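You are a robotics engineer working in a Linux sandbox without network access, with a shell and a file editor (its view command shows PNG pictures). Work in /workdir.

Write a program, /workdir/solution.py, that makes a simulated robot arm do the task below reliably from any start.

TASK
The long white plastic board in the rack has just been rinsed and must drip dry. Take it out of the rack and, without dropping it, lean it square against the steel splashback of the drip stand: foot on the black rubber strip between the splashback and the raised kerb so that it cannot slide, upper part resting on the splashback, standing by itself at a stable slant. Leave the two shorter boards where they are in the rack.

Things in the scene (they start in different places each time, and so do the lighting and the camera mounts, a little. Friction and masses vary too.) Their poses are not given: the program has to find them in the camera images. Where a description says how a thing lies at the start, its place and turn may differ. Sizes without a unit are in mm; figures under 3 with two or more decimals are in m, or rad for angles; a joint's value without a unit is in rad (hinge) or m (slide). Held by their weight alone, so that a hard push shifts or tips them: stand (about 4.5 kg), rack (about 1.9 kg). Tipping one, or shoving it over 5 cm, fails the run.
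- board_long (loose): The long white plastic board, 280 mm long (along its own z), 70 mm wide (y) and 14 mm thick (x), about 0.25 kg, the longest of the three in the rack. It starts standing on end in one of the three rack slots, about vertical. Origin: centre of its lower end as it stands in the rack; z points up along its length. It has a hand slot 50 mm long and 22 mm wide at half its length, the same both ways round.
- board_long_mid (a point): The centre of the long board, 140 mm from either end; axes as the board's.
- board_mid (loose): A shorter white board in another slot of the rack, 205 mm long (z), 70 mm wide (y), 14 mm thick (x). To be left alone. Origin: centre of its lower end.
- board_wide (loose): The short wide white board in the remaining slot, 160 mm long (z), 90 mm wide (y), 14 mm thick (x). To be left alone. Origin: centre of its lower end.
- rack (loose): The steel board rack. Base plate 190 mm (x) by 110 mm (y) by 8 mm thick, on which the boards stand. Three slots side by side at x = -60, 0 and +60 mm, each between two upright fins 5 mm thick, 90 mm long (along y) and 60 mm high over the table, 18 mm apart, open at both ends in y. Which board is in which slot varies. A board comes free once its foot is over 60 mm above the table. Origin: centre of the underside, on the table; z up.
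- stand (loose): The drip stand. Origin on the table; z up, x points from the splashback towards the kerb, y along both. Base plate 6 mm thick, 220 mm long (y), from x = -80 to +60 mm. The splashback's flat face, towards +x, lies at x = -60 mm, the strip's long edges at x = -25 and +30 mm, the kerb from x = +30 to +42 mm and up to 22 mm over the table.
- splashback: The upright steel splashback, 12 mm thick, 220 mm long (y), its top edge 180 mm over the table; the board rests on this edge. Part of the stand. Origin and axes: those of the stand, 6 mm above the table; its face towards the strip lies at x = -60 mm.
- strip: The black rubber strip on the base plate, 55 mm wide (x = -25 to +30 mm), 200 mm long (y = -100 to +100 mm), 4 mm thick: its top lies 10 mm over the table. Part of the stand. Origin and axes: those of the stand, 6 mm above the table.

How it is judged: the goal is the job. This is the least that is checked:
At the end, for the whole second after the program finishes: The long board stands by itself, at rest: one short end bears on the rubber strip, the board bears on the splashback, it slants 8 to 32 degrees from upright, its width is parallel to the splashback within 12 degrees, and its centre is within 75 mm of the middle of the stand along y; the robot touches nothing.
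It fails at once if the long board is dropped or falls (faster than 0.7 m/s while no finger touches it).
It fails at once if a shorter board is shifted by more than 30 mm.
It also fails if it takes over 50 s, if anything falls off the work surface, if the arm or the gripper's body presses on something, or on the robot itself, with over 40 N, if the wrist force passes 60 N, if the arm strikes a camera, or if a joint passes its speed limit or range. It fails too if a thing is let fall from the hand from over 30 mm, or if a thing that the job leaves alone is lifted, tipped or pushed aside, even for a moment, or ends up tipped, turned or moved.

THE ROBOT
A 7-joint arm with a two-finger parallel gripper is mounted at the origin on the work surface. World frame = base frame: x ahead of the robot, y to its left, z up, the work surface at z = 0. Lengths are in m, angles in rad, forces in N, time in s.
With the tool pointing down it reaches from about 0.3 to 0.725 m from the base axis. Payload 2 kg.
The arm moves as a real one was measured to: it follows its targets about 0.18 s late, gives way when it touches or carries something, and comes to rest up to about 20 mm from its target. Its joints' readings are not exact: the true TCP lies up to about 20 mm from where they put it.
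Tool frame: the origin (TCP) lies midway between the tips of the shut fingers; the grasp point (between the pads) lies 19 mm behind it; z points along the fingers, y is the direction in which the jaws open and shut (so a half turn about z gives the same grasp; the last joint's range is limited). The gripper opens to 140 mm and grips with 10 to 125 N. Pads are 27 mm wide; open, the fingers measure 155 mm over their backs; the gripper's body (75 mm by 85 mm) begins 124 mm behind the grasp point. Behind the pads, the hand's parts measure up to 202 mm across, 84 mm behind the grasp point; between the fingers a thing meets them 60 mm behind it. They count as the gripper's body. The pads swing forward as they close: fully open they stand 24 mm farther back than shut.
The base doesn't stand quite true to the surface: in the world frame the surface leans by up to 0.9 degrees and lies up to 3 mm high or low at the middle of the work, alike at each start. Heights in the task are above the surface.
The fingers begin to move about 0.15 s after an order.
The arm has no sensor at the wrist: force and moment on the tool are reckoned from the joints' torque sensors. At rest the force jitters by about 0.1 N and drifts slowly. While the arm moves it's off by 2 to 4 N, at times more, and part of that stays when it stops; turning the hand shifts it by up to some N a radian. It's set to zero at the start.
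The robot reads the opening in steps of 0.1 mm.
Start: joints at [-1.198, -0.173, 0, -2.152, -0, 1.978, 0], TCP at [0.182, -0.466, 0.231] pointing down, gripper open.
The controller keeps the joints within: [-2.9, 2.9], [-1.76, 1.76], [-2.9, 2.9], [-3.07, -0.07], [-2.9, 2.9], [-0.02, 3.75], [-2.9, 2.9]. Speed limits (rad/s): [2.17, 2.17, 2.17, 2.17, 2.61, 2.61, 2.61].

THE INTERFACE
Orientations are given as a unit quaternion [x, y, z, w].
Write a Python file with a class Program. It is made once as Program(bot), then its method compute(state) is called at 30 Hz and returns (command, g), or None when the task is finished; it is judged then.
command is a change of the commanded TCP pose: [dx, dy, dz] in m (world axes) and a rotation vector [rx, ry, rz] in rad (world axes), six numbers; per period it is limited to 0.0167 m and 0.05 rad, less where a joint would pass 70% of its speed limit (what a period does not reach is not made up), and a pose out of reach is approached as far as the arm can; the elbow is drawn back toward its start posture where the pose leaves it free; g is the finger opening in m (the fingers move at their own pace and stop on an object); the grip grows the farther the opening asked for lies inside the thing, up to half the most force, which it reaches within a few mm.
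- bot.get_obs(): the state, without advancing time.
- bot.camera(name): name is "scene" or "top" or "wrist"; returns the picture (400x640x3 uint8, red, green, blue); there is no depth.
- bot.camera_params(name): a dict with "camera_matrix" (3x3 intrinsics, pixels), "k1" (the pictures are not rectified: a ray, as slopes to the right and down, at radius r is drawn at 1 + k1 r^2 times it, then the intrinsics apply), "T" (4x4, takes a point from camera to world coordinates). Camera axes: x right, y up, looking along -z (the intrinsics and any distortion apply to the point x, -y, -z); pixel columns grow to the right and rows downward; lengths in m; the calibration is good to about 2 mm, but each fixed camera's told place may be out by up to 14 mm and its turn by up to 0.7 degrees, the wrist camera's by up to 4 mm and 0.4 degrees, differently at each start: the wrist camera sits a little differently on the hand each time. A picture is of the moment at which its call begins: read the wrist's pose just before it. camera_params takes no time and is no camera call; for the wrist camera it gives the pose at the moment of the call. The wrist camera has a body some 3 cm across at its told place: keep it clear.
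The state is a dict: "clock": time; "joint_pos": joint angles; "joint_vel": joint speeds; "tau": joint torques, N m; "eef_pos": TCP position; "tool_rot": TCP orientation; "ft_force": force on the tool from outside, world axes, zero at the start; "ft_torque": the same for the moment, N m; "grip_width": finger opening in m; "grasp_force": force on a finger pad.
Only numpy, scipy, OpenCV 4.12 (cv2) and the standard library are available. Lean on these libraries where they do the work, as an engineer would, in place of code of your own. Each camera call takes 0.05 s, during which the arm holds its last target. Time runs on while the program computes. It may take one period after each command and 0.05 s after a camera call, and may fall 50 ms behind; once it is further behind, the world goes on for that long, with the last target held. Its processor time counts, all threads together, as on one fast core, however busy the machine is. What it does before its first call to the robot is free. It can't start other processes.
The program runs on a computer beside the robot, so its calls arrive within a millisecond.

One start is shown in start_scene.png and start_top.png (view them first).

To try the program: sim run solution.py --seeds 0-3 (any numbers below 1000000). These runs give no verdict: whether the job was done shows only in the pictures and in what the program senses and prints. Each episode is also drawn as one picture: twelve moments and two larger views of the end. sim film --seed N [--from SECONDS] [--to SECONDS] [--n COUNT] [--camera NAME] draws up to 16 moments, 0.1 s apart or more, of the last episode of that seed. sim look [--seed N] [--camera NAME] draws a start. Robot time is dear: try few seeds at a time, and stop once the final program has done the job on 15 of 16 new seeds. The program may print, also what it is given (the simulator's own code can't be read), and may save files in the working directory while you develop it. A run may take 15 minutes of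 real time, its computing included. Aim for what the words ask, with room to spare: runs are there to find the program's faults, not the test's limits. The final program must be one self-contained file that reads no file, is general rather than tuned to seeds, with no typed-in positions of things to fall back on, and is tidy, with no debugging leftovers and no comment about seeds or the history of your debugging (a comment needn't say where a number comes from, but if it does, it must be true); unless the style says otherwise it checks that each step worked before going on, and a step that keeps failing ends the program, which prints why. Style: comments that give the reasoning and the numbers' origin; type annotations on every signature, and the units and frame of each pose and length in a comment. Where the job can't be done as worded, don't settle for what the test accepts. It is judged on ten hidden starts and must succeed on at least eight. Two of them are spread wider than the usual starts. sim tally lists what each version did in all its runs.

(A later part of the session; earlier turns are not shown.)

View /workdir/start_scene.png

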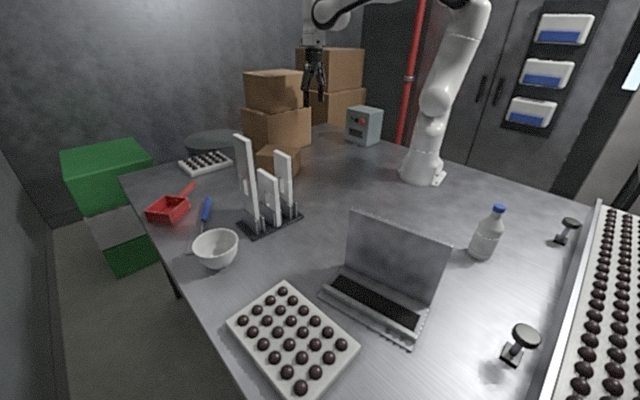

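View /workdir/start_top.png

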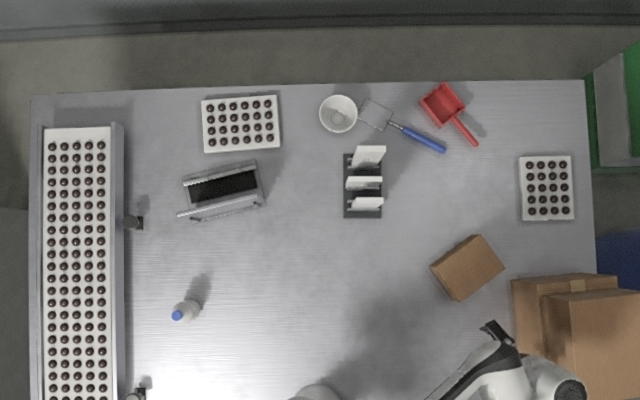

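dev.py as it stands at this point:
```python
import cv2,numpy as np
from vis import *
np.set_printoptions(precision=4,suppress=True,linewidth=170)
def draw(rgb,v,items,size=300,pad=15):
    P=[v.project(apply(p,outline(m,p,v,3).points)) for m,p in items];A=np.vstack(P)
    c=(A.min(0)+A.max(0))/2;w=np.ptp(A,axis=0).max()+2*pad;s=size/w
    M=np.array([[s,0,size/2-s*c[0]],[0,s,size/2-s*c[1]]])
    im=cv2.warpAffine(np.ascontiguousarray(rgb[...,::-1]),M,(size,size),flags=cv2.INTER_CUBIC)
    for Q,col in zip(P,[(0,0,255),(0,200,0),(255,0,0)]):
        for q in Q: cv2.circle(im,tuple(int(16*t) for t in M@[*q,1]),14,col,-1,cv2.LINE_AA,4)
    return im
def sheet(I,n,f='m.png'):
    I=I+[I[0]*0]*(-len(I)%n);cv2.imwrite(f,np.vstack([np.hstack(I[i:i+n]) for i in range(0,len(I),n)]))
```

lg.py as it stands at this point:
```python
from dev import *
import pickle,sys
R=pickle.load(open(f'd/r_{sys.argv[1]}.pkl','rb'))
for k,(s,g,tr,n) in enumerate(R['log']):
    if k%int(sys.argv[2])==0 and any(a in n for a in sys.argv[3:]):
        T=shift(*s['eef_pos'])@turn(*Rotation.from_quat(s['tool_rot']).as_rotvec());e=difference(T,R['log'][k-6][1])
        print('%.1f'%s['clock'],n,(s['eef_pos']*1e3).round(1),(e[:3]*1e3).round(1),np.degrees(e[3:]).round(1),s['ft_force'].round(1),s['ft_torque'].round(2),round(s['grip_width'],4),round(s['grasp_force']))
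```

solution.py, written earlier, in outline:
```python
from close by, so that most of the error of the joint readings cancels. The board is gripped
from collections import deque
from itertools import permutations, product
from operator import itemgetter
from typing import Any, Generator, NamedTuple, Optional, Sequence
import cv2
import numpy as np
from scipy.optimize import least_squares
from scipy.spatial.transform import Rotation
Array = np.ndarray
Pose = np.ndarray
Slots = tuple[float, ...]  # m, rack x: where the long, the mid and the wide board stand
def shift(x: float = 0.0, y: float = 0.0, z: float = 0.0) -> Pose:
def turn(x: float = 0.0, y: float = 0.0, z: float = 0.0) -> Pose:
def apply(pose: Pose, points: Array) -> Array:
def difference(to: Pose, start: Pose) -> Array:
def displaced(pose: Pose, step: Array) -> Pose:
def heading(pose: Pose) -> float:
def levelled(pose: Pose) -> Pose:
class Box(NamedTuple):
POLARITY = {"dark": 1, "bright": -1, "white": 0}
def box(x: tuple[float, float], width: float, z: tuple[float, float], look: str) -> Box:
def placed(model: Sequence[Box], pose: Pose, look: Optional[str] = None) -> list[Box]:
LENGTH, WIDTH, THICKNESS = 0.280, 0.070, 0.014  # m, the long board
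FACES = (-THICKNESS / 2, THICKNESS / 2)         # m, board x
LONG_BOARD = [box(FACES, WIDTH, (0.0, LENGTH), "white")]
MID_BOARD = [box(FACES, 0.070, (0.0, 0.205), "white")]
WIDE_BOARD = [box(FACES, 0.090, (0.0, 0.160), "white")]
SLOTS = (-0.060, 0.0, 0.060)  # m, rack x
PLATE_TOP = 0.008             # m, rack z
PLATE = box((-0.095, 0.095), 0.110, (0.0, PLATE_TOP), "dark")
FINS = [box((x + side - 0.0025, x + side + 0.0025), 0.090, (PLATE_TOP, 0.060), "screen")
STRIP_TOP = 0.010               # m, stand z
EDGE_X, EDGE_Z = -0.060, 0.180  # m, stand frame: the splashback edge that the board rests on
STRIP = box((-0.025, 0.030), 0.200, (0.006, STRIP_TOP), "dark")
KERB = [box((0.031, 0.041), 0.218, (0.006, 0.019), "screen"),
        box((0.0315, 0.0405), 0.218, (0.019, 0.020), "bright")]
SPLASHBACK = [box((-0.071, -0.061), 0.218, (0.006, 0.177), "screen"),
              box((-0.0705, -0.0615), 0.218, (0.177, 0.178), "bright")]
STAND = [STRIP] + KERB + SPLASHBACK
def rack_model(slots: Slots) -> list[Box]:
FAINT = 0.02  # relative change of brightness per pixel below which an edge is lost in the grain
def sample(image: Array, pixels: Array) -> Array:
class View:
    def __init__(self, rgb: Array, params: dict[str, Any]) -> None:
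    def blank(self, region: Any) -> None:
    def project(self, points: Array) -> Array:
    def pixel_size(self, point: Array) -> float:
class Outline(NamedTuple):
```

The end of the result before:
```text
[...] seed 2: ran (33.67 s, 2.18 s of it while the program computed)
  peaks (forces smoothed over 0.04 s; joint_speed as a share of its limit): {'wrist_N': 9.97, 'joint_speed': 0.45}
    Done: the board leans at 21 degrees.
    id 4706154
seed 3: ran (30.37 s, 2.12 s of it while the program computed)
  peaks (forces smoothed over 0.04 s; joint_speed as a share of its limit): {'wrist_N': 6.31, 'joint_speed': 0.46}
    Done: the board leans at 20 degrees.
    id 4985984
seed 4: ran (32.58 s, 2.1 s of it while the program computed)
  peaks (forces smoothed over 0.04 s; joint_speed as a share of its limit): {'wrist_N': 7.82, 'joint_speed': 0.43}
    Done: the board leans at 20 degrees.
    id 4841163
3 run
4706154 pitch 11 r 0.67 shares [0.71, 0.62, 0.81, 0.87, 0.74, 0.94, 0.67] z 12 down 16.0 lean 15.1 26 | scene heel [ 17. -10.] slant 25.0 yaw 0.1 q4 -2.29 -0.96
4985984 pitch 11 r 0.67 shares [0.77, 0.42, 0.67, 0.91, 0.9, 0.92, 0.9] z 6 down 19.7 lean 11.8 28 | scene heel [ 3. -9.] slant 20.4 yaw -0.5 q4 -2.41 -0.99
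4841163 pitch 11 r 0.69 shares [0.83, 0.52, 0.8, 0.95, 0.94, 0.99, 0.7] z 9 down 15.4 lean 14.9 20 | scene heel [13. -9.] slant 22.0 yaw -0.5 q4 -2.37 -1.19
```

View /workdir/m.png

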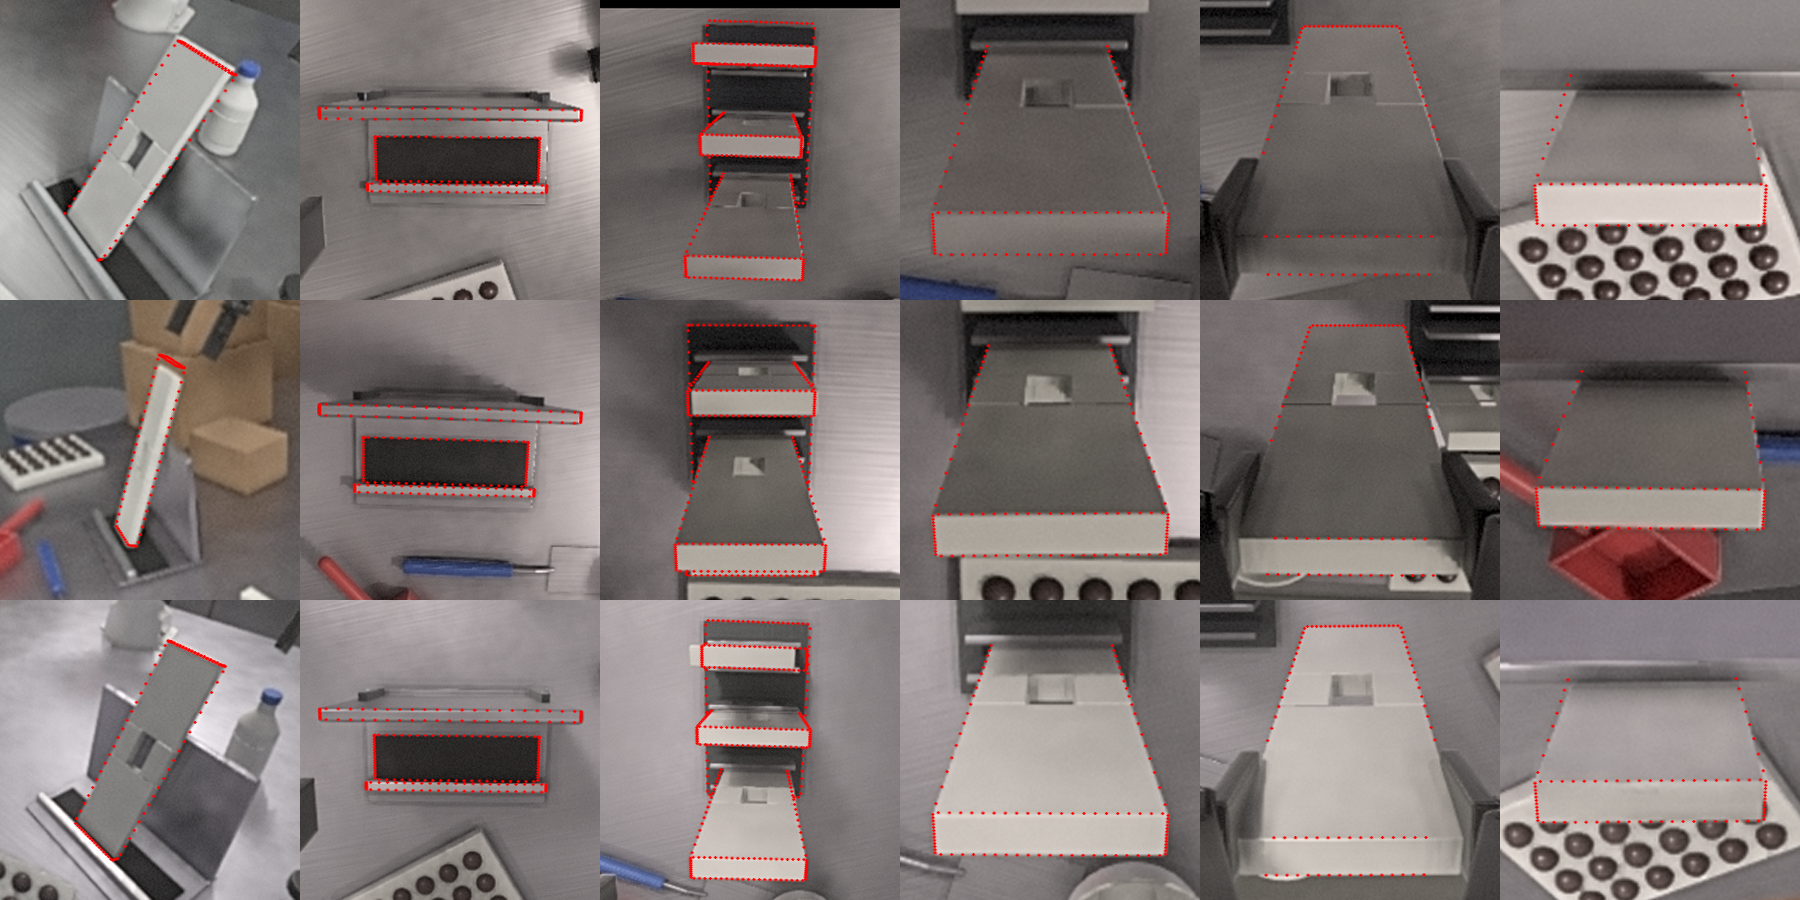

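```bash
cd /workdir; cat > t4.py <<'E'
from dev import *
import solution as So
import pickle,sys
I=[]
for a in sys.argv[1:]:
    R=pickle.load(open(f'd/r_{a}.pkl','rb'));F=R['fits'];L=R['log']
    def V(i):
        rgb,par,c,st,us=R['views'][i];v=View(rgb,par);v.blank(~us);return v
    st,ra=find_roughly(V(0));sh,st=measure(STAND,st,V(1));v=V(-1)
    I.append(draw(R['views'][-1][0],v,[(STAND,st),(LONG_BOARD,st@So.on_strip())],600))
    d=cv2.absdiff(cv2.GaussianBlur(R['views'][1][0],(0,0),1),cv2.GaussianBlur(R['views'][-1][0],(0,0),1))
    I.append(cv2.resize(cv2.convertScaleAbs(d,alpha=4)[:,140:540],(600,600)))
    def T(s): return shift(*s['eef_pos'])@turn(*Rotation.from_quat(s['tool_rot']).as_rotvec())
    H=[np.linalg.inv(T(R['views'][f[0]][3]))@f[3]@shift(z=-So.GRIP_HEIGHT) for f in F[-3:-1]]
    print(a,'stand up',F[0][3][:3,2],'rack up',max(F[1:3],key=lambda f:f[4])[3][:3,2],'board up',F[3][3][:3,2],'held changes',[np.degrees(difference(f[3],f[2])[3:]).round(1) for f in F[-3:-1]])
    for k in range(1,len(L)):
        if L[k][3]!=L[k-1][3] and L[k][3][:3] in('pla','let'):
            r=np.linalg.inv(F[0][3])@T(L[k][0])@H[1];print('  ',L[k][3],((r@So.HEEL)[:3,3]*1e3).round(1),round(np.degrees(So.slant(r)),1),L[k][0]['ft_force'].round(1),L[k][0]['ft_torque'].round(2))
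sheet(I[::2]+I[1::2],3)
E
python3 t4.py 4706154 4985984 4841163; python3 lg.py 4706154 5 pick/jaws pick/move set_down lean | tail -68; sim tally
```

View /workdir/m.png

```text
4706154 stand up [-0.025   0.      0.9997] rack up [ 0.0059 -0.0018  1.    ] board up [0.0007 0.0039 1.    ] held changes [array([ 0.3,  2. , -0. ]), array([-0.3, -2.6,  0.5])]
   place/move [14.8 -9.3 80.3] 15.4 [-0.  -1.6 -3. ] [0.57 1.28 0.15]
   place/wait [-0.8 -6.3 37.7] 15.1 [-0.9  0.  -0.8] [ 0.36  1.39 -0.02]
   place/set_down/feel [-0.2  0.2 29.9] 15.7 [-0.7  0.3 -0.2] [ 0.25  1.42 -0.04]
   place/set_down/wait [-1.5 -2.4 14.7] 15.9 [-2.8 -2.   4.3] [-0.23  1.54 -0.19]
   place/lean [-1.4 -2.3 14.7] 16.0 [-2.9 -2.4  4.3] [-0.2   1.55 -0.19]
   place/lean/feel [-0.4 -1.4 15.6] 18.3 [-4.7 -1.8  7.5] [-0.62  2.28 -0.45]
   place/lean/wait [-0.1  0.2 15.4] 20.3 [ 2.4 -0.5  0.5] [0.31 1.1  0.23]
   let_go/jaws [ 2.9  0.8 15.7] 20.7 [-3.6 -0.6  6.5] [-0.3   2.23 -0.32]
   let_go/jaws/wait [ 5.4  2.6 12.1] 20.6 [-0.1 -0.7  0.8] [0.29 1.09 0.03]
   let_go/jaws [ 6.1  2.3 11.5] 20.6 [-0.7 -1.   0.6] [ 0.27  1.09 -0.02]
   let_go/jaws/wait [ 6.1  2.3 11.5] 20.6 [-0.9 -0.8  0.9] [ 0.28  1.09 -0.02]
   let_go/move [ 5.8  3.1 11.6] 20.6 [-1.  -1.   0.6] [0.31 1.08 0.  ]
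   let_go/wait [-23.9   2.9  71.7] 20.7 [-0.3  0.5 -0.3] [ 0.33  1.02 -0.02]
4985984 stand up [-0.0084  0.0247  0.9997] rack up [-0.0245  0.0006  0.9997] board up [-0.0185  0.0029  0.9998] held changes [array([0.4, 0.1, 0.1]), array([0.3, 0. , 0.1])]
   place/move [12.   8.5 79.5] 15.8 [ 0.2  0.2 -4.6] [0.38 1.52 0.03]
   place/wait [ 4.3 -1.4 36.6] 15.3 [ 0.7  0.3 -3. ] [0.4  1.38 0.05]
   place/set_down/feel [-0.5  0.2 30.1] 15.6 [-1.   0.1 -4.1] [ 0.43  1.53 -0.  ]
   place/set_down/wait [-1.4  0.8 10.5] 15.7 [-2.4  0.2  0.5] [0.62 1.7  0.05]
   place/lean [-1.3  0.8 10.5] 15.7 [-2.2  0.7  0.6] [0.7  1.73 0.1 ]
   place/lean/feel [ 3.8  0.8 10.6] 18.2 [-4.1  0.9  2.4] [0.76 2.15 0.11]
   place/lean/wait [ 6.7  0.9 10.5] 20.5 [-3.7  2.   1.3] [1.16 1.66 0.35]
   let_go/jaws [ 7.2  0.9 10.5] 20.7 [-1.3  0.4 -1.5] [0.77 1.24 0.15]
   let_go/jaws/wait [ 8.3 -0.4 11. ] 20.8 [-0.5 -0.1 -2.5] [ 0.31  1.3  -0.01]
   let_go/jaws [ 8.9 -0.9 11.5] 20.9 [-0.6 -0.  -2.4] [ 0.34  1.29 -0.  ]
   let_go/jaws/wait [ 8.9 -0.9 11.5] 20.9 [-0.5  0.1 -2.2] [0.37 1.28 0.02]
   let_go/move [ 9.  -0.9 11.6] 20.9 [-0.4 -0.4 -2.5] [ 0.34  1.27 -0.01]
   let_go/wait [-24.    1.4  77.8] 20.9 [-0.7  0.2 -2.9] [0.37 1.33 0.01]
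4841163 stand up [-0.0377 -0.0046  0.9993] rack up [-0.0146  0.0227  0.9996] board up [-0.0179  0.0096  0.9998] held changes [array([ 0.4, -0.1,  0.2]), array([ 0.1,  0. , -0.1])]
   place/move [ 16.6 -10.9  80.9] 15.6 [ 2.   0.5 -3. ] [0.37 1.14 0.13]
   place/wait [-1.3 -7.7 38.8] 15.0 [ 2.9  1.6 -1.7] [0.59 0.93 0.17]
   place/set_down/feel [-0.3  1.  28.5] 15.6 [ 2.3 -0.1 -1. ] [0.25 1.03 0.11]
   place/set_down/wait [-1.6 -2.  14.2] 16.0 [-0.3  0.2  3.3] [-0.02  1.32 -0.09]
   place/lean [-1.6 -2.  14.2] 16.0 [-0.3  0.2  3.8] [-0.1   1.27 -0.12]
   place/lean/feel [-1.4 -1.1 14.6] 18.3 [-3.2  1.   6. ] [-0.08  2.   -0.24]
   place/lean/wait [-0.9 -0.2 14.5] 19.9 [1.3 0.2 3.5] [-0.18  0.75 -0.07]
   let_go/jaws [ 0.4 -0.2 14.6] 20.1 [-2.6 -0.1  6.1] [-0.13  1.92 -0.2 ]
   let_go/jaws/wait [ 3.8  0.2 13.7] 20.2 [2.  0.6 0.8] [0.31 0.81 0.1 ]
   let_go/jaws [ 4.7  0.6 13.8] 20.2 [1.5 1.1 0.7] [0.38 0.86 0.12]
   let_go/jaws/wait [ 4.6  0.7 13.8] 20.2 [1.4 1.3 0.4] [0.42 0.88 0.12]
   let_go/move [ 4.6  0.8 13.8] 20.3 [1.3 1.1 0.2] [0.41 0.91 0.11]
   let_go/wait [-22.6   2.3  75.2] 20.2 [ 3.2  2.5 -0.7] [0.66 0.61 0.23]
10.1 pick/move [ 654.4 -156.3  349.5] [5.6 0.1 0.6] [-0.  -0.8  0.4] [-0.7 -1.3 -0.4] [ 0.11  0.37 -0.  ] 0.1399 0
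10.2 pick/move [ 654.3 -156.4  349.1] [5.6 0.3 1. ] [-0.  -0.7  0.4] [-0.6 -1.1 -0.1] [0.13 0.37 0.02] 0.1399 0
10.4 pick/move [ 653.8 -158.7  344.5] [5.1 1.  5.6] [ 0.  -0.4  0.4] [-0.1 -0.3  0.7] [0.08 0.34 0.02] 0.1399 0
10.6 pick/move [ 651.2 -163.7  330.8] [2.5 1.3 8.1] [0.2 0.4 0.3] [-0.5 -0.8  0.8] [0.04 0.36 0.  ] 0.1399 0
10.7 pick/move [ 651.  -170.   312.2] [2.3 0.8 6.9] [0.2 0.6 0.1] [2.  1.3 0.2] [-0.06  0.43  0.09] 0.1399 0
11.6 pick/move [ 651.5 -175.8  288.6] [ 2.8  0.3 -0.7] [0.2 0.1 0. ] [-0.1 -1.1  0.3] [0.06 0.37 0.03] 0.1399 0
11.8 pick/move [ 650.8 -175.7  288.2] [2.2 0.3 0.1] [ 0.2 -0.   0. ] [ 0.9 -1.5  0.9] [0.04 0.4  0.11] 0.1136 0
11.9 pick/move [ 650.5 -175.3  282.3] [2.  0.5 1.8] [ 0.2 -0.2  0. ] [ 0.3 -0.8  2. ] [-0.04  0.43  0.05] 0.11 0
12.1 pick/move [ 650.1 -174.7  270.3] [1.9 0.8 2. ] [ 0.3 -0.2  0.1] [ 0.6 -0.5 -0.2] [0.08 0.38 0.06] 0.11 0
12.3 pick/move [ 648.9 -173.9  256.6] [0.9 1.4 1.3] [ 0.4 -0.1  0.1] [ 0.5 -0.5 -0.5] [0.09 0.38 0.05] 0.11 0
13.3 pick/jaws [ 646.6 -174.5  241.3] [-1.1  0.5 -0.6] [ 0.  -0.   0.3] [-0.4 -1.   0.1] [0.08 0.36 0.  ] 0.11 0
13.4 pick/jaws [ 646.6 -174.5  241.4] [-1.1  0.4 -0.6] [ 0.  -0.   0.4] [-0.5 -1.1  0.1] [0.09 0.36 0.01] 0.1018 0
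13.6 pick/jaws [ 646.6 -174.5  241.4] [-1.1  0.4 -0.6] [ 0.  -0.   0.4] [-0.4 -1.   0.1] [0.08 0.36 0.01] 0.0905 0
13.8 pick/jaws [ 646.6 -174.5  241.4] [-1.1  0.4 -0.6] [ 0.  -0.   0.4] [-0.1 -0.9 -0.2] [0.09 0.36 0.02] 0.0792 0
13.9 pick/jaws/wait [ 646.9 -174.5  241.6] [-0.8  0.4 -0.3] [ 0.  -0.1  0.4] [ 1.4 -1.6 -0.4] [-0.01  0.37  0.03] 0.069 51
14.1 pick/jaws/wait [ 646.9 -174.4  241.8] [-0.8  0.6 -0.2] [-0.  -0.1  0.4] [ 0.1 -0.8 -1.5] [0.11 0.26 0.03] 0.0689 65
14.3 pick/move [ 646.9 -174.4  241.7] [-0.8  0.6 -0.2] [ 0.  -0.1  0.4] [ 0.2 -0.7 -1.4] [0.11 0.26 0.03] 0.0689 65
14.4 pick/move [ 646.9 -174.4  241.7] [-0.8  0.5 -0.3] [ 0.  -0.1  0.4] [ 0.2 -0.7 -1.4] [0.12 0.26 0.03] 0.0689 65
14.6 pick/move [ 646.9 -174.4  241.8] [-0.8  0.5 -2.6] [-0.  -0.1  0.4] [ 0.3 -0.6 -2.4] [0.11 0.32 0.03] 0.0689 65
14.8 pick/move [ 646.9 -174.6  242.3] [-0.8  0.4 -7.7] [-0.  -0.1  0.4] [-0.  -0.2 -4. ] [0.18 0.5  0.01] 0.0689 65
14.9 pick/move [ 648. -175.  247.] [  0.2   0.  -11.5] [-0.1 -0.5  0.4] [-0.8  0.1 -4.4] [ 0.32  0.94 -0.02] 0.0689 65
15.1 pick/move [ 647.4 -174.7  256.2] [ -0.4   0.3 -13.1] [-0.1 -0.5  0.3] [-2.2  1.7 -3.9] [ 0.19  0.81 -0.15] 0.0689 65
15.3 pick/move [ 647.4 -174.5  269.5] [ -0.5   0.5 -12.1] [-0.1 -0.5  0.3] [-0.7 -0.4 -4. ] [0.28 0.79 0.03] 0.0689 65
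15.4 pick/move [ 647.6 -174.5  283.5] [ -0.4   0.5 -11.1] [-0.1 -0.4  0.2] [ 0.8  0.5 -2.3] [0.12 0.85 0.1 ] 0.0689 65
15.6 pick/move [ 647.9 -174.7  297.2] [ -0.2   0.3 -10.2] [-0.1 -0.3  0.1] [-0.5  1.3 -2.1] [-0.    0.48 -0.08] 0.0689 65
15.8 pick/move [ 649.  -175.1  310.9] [ 0.8 -0.  -8.3] [-0.1 -0.5  0.1] [-0.1  1.  -3. ] [ 0.11  0.48 -0.03] 0.0689 65
15.9 pick/move [ 648.3 -175.   322.2] [ 0.1  0.1 -6.9] [-0.1 -0.4  0. ] [-0.9  1.5 -2.3] [ 0.04  0.49 -0.11] 0.0689 65
16.1 pick/move [ 647.3 -174.8  330.9] [-1.   0.3 -5.6] [-0.1 -0.3  0. ] [-0.7  1.1 -1.4] [-0.01  0.53 -0.07] 0.0689 65
24.2 place/set_down/feel [579.7 315.1 262.5] [ 0.4 -0.1  0.3] [-0.1 -0.1 -0. ] [-0.1  0.5 -0.3] [ 0.26  1.42 -0.01] 0.0689 65
24.4 place/set_down/feel [579.3 314.9 261.7] [-0.  -0.3  1. ] [-0.  -0.1 -0. ] [ 0.1 -0.  -0.1] [0.27 1.43 0.03] 0.0689 65
24.5 place/set_down/feel [578.9 314.6 259.4] [-0.4 -0.6  1.2] [-0.  -0.1 -0. ] [-0.1 -0.1 -0.5] [0.29 1.41 0.02] 0.0689 65
24.7 place/set_down/feel [578.5 314.2 257.1] [-0.9 -1.   1.4] [-0.  -0.1 -0. ] [ 0.4 -0.8 -0.5] [0.32 1.44 0.08] 0.0689 65
24.9 place/set_down/feel [578.2 313.9 255.2] [-1.2 -1.3  2. ] [-0.  -0.1 -0. ] [ 0.2 -1.3  0. ] [0.29 1.46 0.1 ] 0.0689 65
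25.0 place/set_down/feel [577.9 313.7 253.4] [-1.5 -1.5  2.8] [-0.  -0.1 -0. ] [ 0.4 -1.2 -0.8] [0.36 1.42 0.1 ] 0.0689 65
25.2 place/set_down/feel [577.6 313.5 251.7] [-1.8 -1.7  3.6] [-0.  -0.1 -0. ] [ 0.6 -0.6 -1.8] [0.4  1.39 0.09] 0.0689 65
25.4 place/set_down/feel [577.3 313.3 250.2] [-2.  -2.   4.5] [-0.  -0.1 -0. ] [ 0.5 -0.6 -2.4] [0.43 1.36 0.08] 0.0689 65
25.5 place/set_down/feel [577.1 313.1 248.7] [-2.3 -2.1  5.5] [-0.  -0.2 -0. ] [-0.3 -0.8 -1.3] [0.37 1.38 0.03] 0.0689 65
25.7 place/set_down/feel [577.3 313.3 246.8] [-2.1 -1.9  6.1] [-0.  -0.1 -0. ] [-1.2 -1.3 -0.2] [ 0.23  1.34 -0.03] 0.0689 65
25.9 place/set_down/feel [577.5 313.4 246.7] [-1.9 -1.8  8.6] [-0.1 -0.2  0. ] [-1.2 -1.2  0.6] [ 0.06  1.51 -0.09] 0.0689 65
26.0 place/set_down/feel [577.5 313.5 246.6] [-1.9 -1.8 11. ] [-0.1 -0.2  0. ] [-1.4 -1.3  2. ] [-0.02  1.53 -0.1 ] 0.0689 65
26.2 place/set_down/feel [577.5 313.5 246.6] [-1.9 -1.7 13.4] [-0.1 -0.3  0. ] [-2.  -1.8  3.3] [-0.11  1.54 -0.13] 0.0689 65
26.4 place/set_down/wait [577.5 313.6 246.5] [-1.8 -1.7 15.8] [-0.1 -0.3 -0. ] [-2.8 -2.   4.3] [-0.23  1.54 -0.19] 0.0689 65
26.5 place/set_down/wait [577.5 313.6 246.5] [-1.8 -1.6 15.3] [-0.1 -0.3  0. ] [-2.9 -2.1  4.5] [-0.24  1.55 -0.2 ] 0.0689 65
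26.7 place/lean [577.5 313.6 246.5] [-1.8 -1.6 15.3] [-0.1 -0.3  0. ] [-3.  -2.3  4.2] [-0.19  1.56 -0.19] 0.0689 65
26.9 place/lean [577.5 313.7 246.5] [-1.8 -1.5 15.4] [-0.1 -0.3  0. ] [-2.9 -2.6  4. ] [-0.24  1.61 -0.21] 0.0689 65
27.0 place/lean [577.4 314.2 246.5] [-0.6 -1.4 15.8] [-0.1 -0.1 -0. ] [-3.7 -3.2  4.6] [-0.45  1.9  -0.3 ] 0.0689 65
27.2 place/lean [576.8 315.2 246.3] [ 0.1 -0.8 16. ] [-0.3 -0.1  0. ] [-4.9 -3.7  6. ] [-0.88  2.19 -0.52] 0.0689 65
27.4 place/lean [576.2 316.2 246.2] [ 0.8 -0.3 16.2] [-0.4 -0.1  0. ] [-7.1 -3.5  7.7] [-1.21  2.46 -0.77] 0.0689 65
27.5 place/lean [574.9 317.  245.8] [ 0.8  0.1 16.3] [-0.5  0.   0. ] [-6.  -4.2  7.7] [-0.97  2.42 -0.58] 0.0689 65
27.7 place/lean [573.4 317.8 245.5] [ 0.6  0.6 16.4] [-0.5  0.1 -0.1] [-5.4 -2.7  7.6] [-0.83  2.34 -0.54] 0.0689 65
27.9 place/lean [571.9 318.6 245.1] [ 0.4  1.  16.4] [-0.6  0.1 -0.2] [-5.2 -2.4  7.6] [-0.65  2.28 -0.47] 0.0689 65
28.0 place/lean/feel [570.6 319.4 244.7] [ 0.3  1.4 16.5] [-0.6  0.1 -0.3] [-4.5 -1.4  6.8] [-0.6   2.28 -0.45] 0.0689 65
28.2 place/lean/feel [569.3 320.  244.3] [ 0.1  1.6 16.5] [-0.6  0.1 -0.3] [-4.5 -1.2  7.6] [-0.63  2.35 -0.46] 0.0689 65
28.4 place/lean/feel [568.  320.5 244. ] [ 0.1  1.7 16.6] [-0.6  0.1 -0.3] [-4.7 -1.8  7.7] [-0.59  2.4  -0.45] 0.0689 65
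28.5 place/lean/feel [566.5 321.  243.5] [-0.1  1.9 16.7] [-0.6  0.1 -0.3] [-4.5 -2.   7.3] [-0.54  2.42 -0.42] 0.0689 65
28.7 place/lean/feel [565.1 321.6 243.1] [-0.2  2.1 16.7] [-0.6  0.  -0.3] [-3.8 -2.7  7.9] [-0.54  2.51 -0.33] 0.0689 65
28.9 place/lean/wait [565.3 322.5 241.6] [ 1.2  2.6 15.7] [-0.5 -0.2 -0.2] [-4.2 -2.2 10.8] [-0.96  1.66 -0.5 ] 0.0689 66
29.0 place/lean/wait [565.8 322.  242. ] [ 1.3  2.2 15.9] [-0.5 -0.5 -0.3] [-3.6 -0.5  6.4] [-0.29  2.23 -0.33] 0.0689 65
version 1, probe.py: 1 runs, on seeds 0; peak wrist force 1 N, highest fall 0 mm, largest shift of a thing to be left alone 0 mm
version 2, trial.py: 1 runs, on seeds 0; peak wrist force 18 N, highest fall 0 mm, largest shift of a thing to be left alone 0 mm
version 3, trial.py: 1 runs, on seeds 1; peak wrist force 4 N, highest fall 0 mm, largest shift of a thing to be left alone 0 mm
version 4, trial.py: 3 runs, on seeds 2-4; peak wrist force 10 N, highest fall 0 mm, largest shift of a thing to be left alone 0 mm
The program as it stands hasn't run.
```

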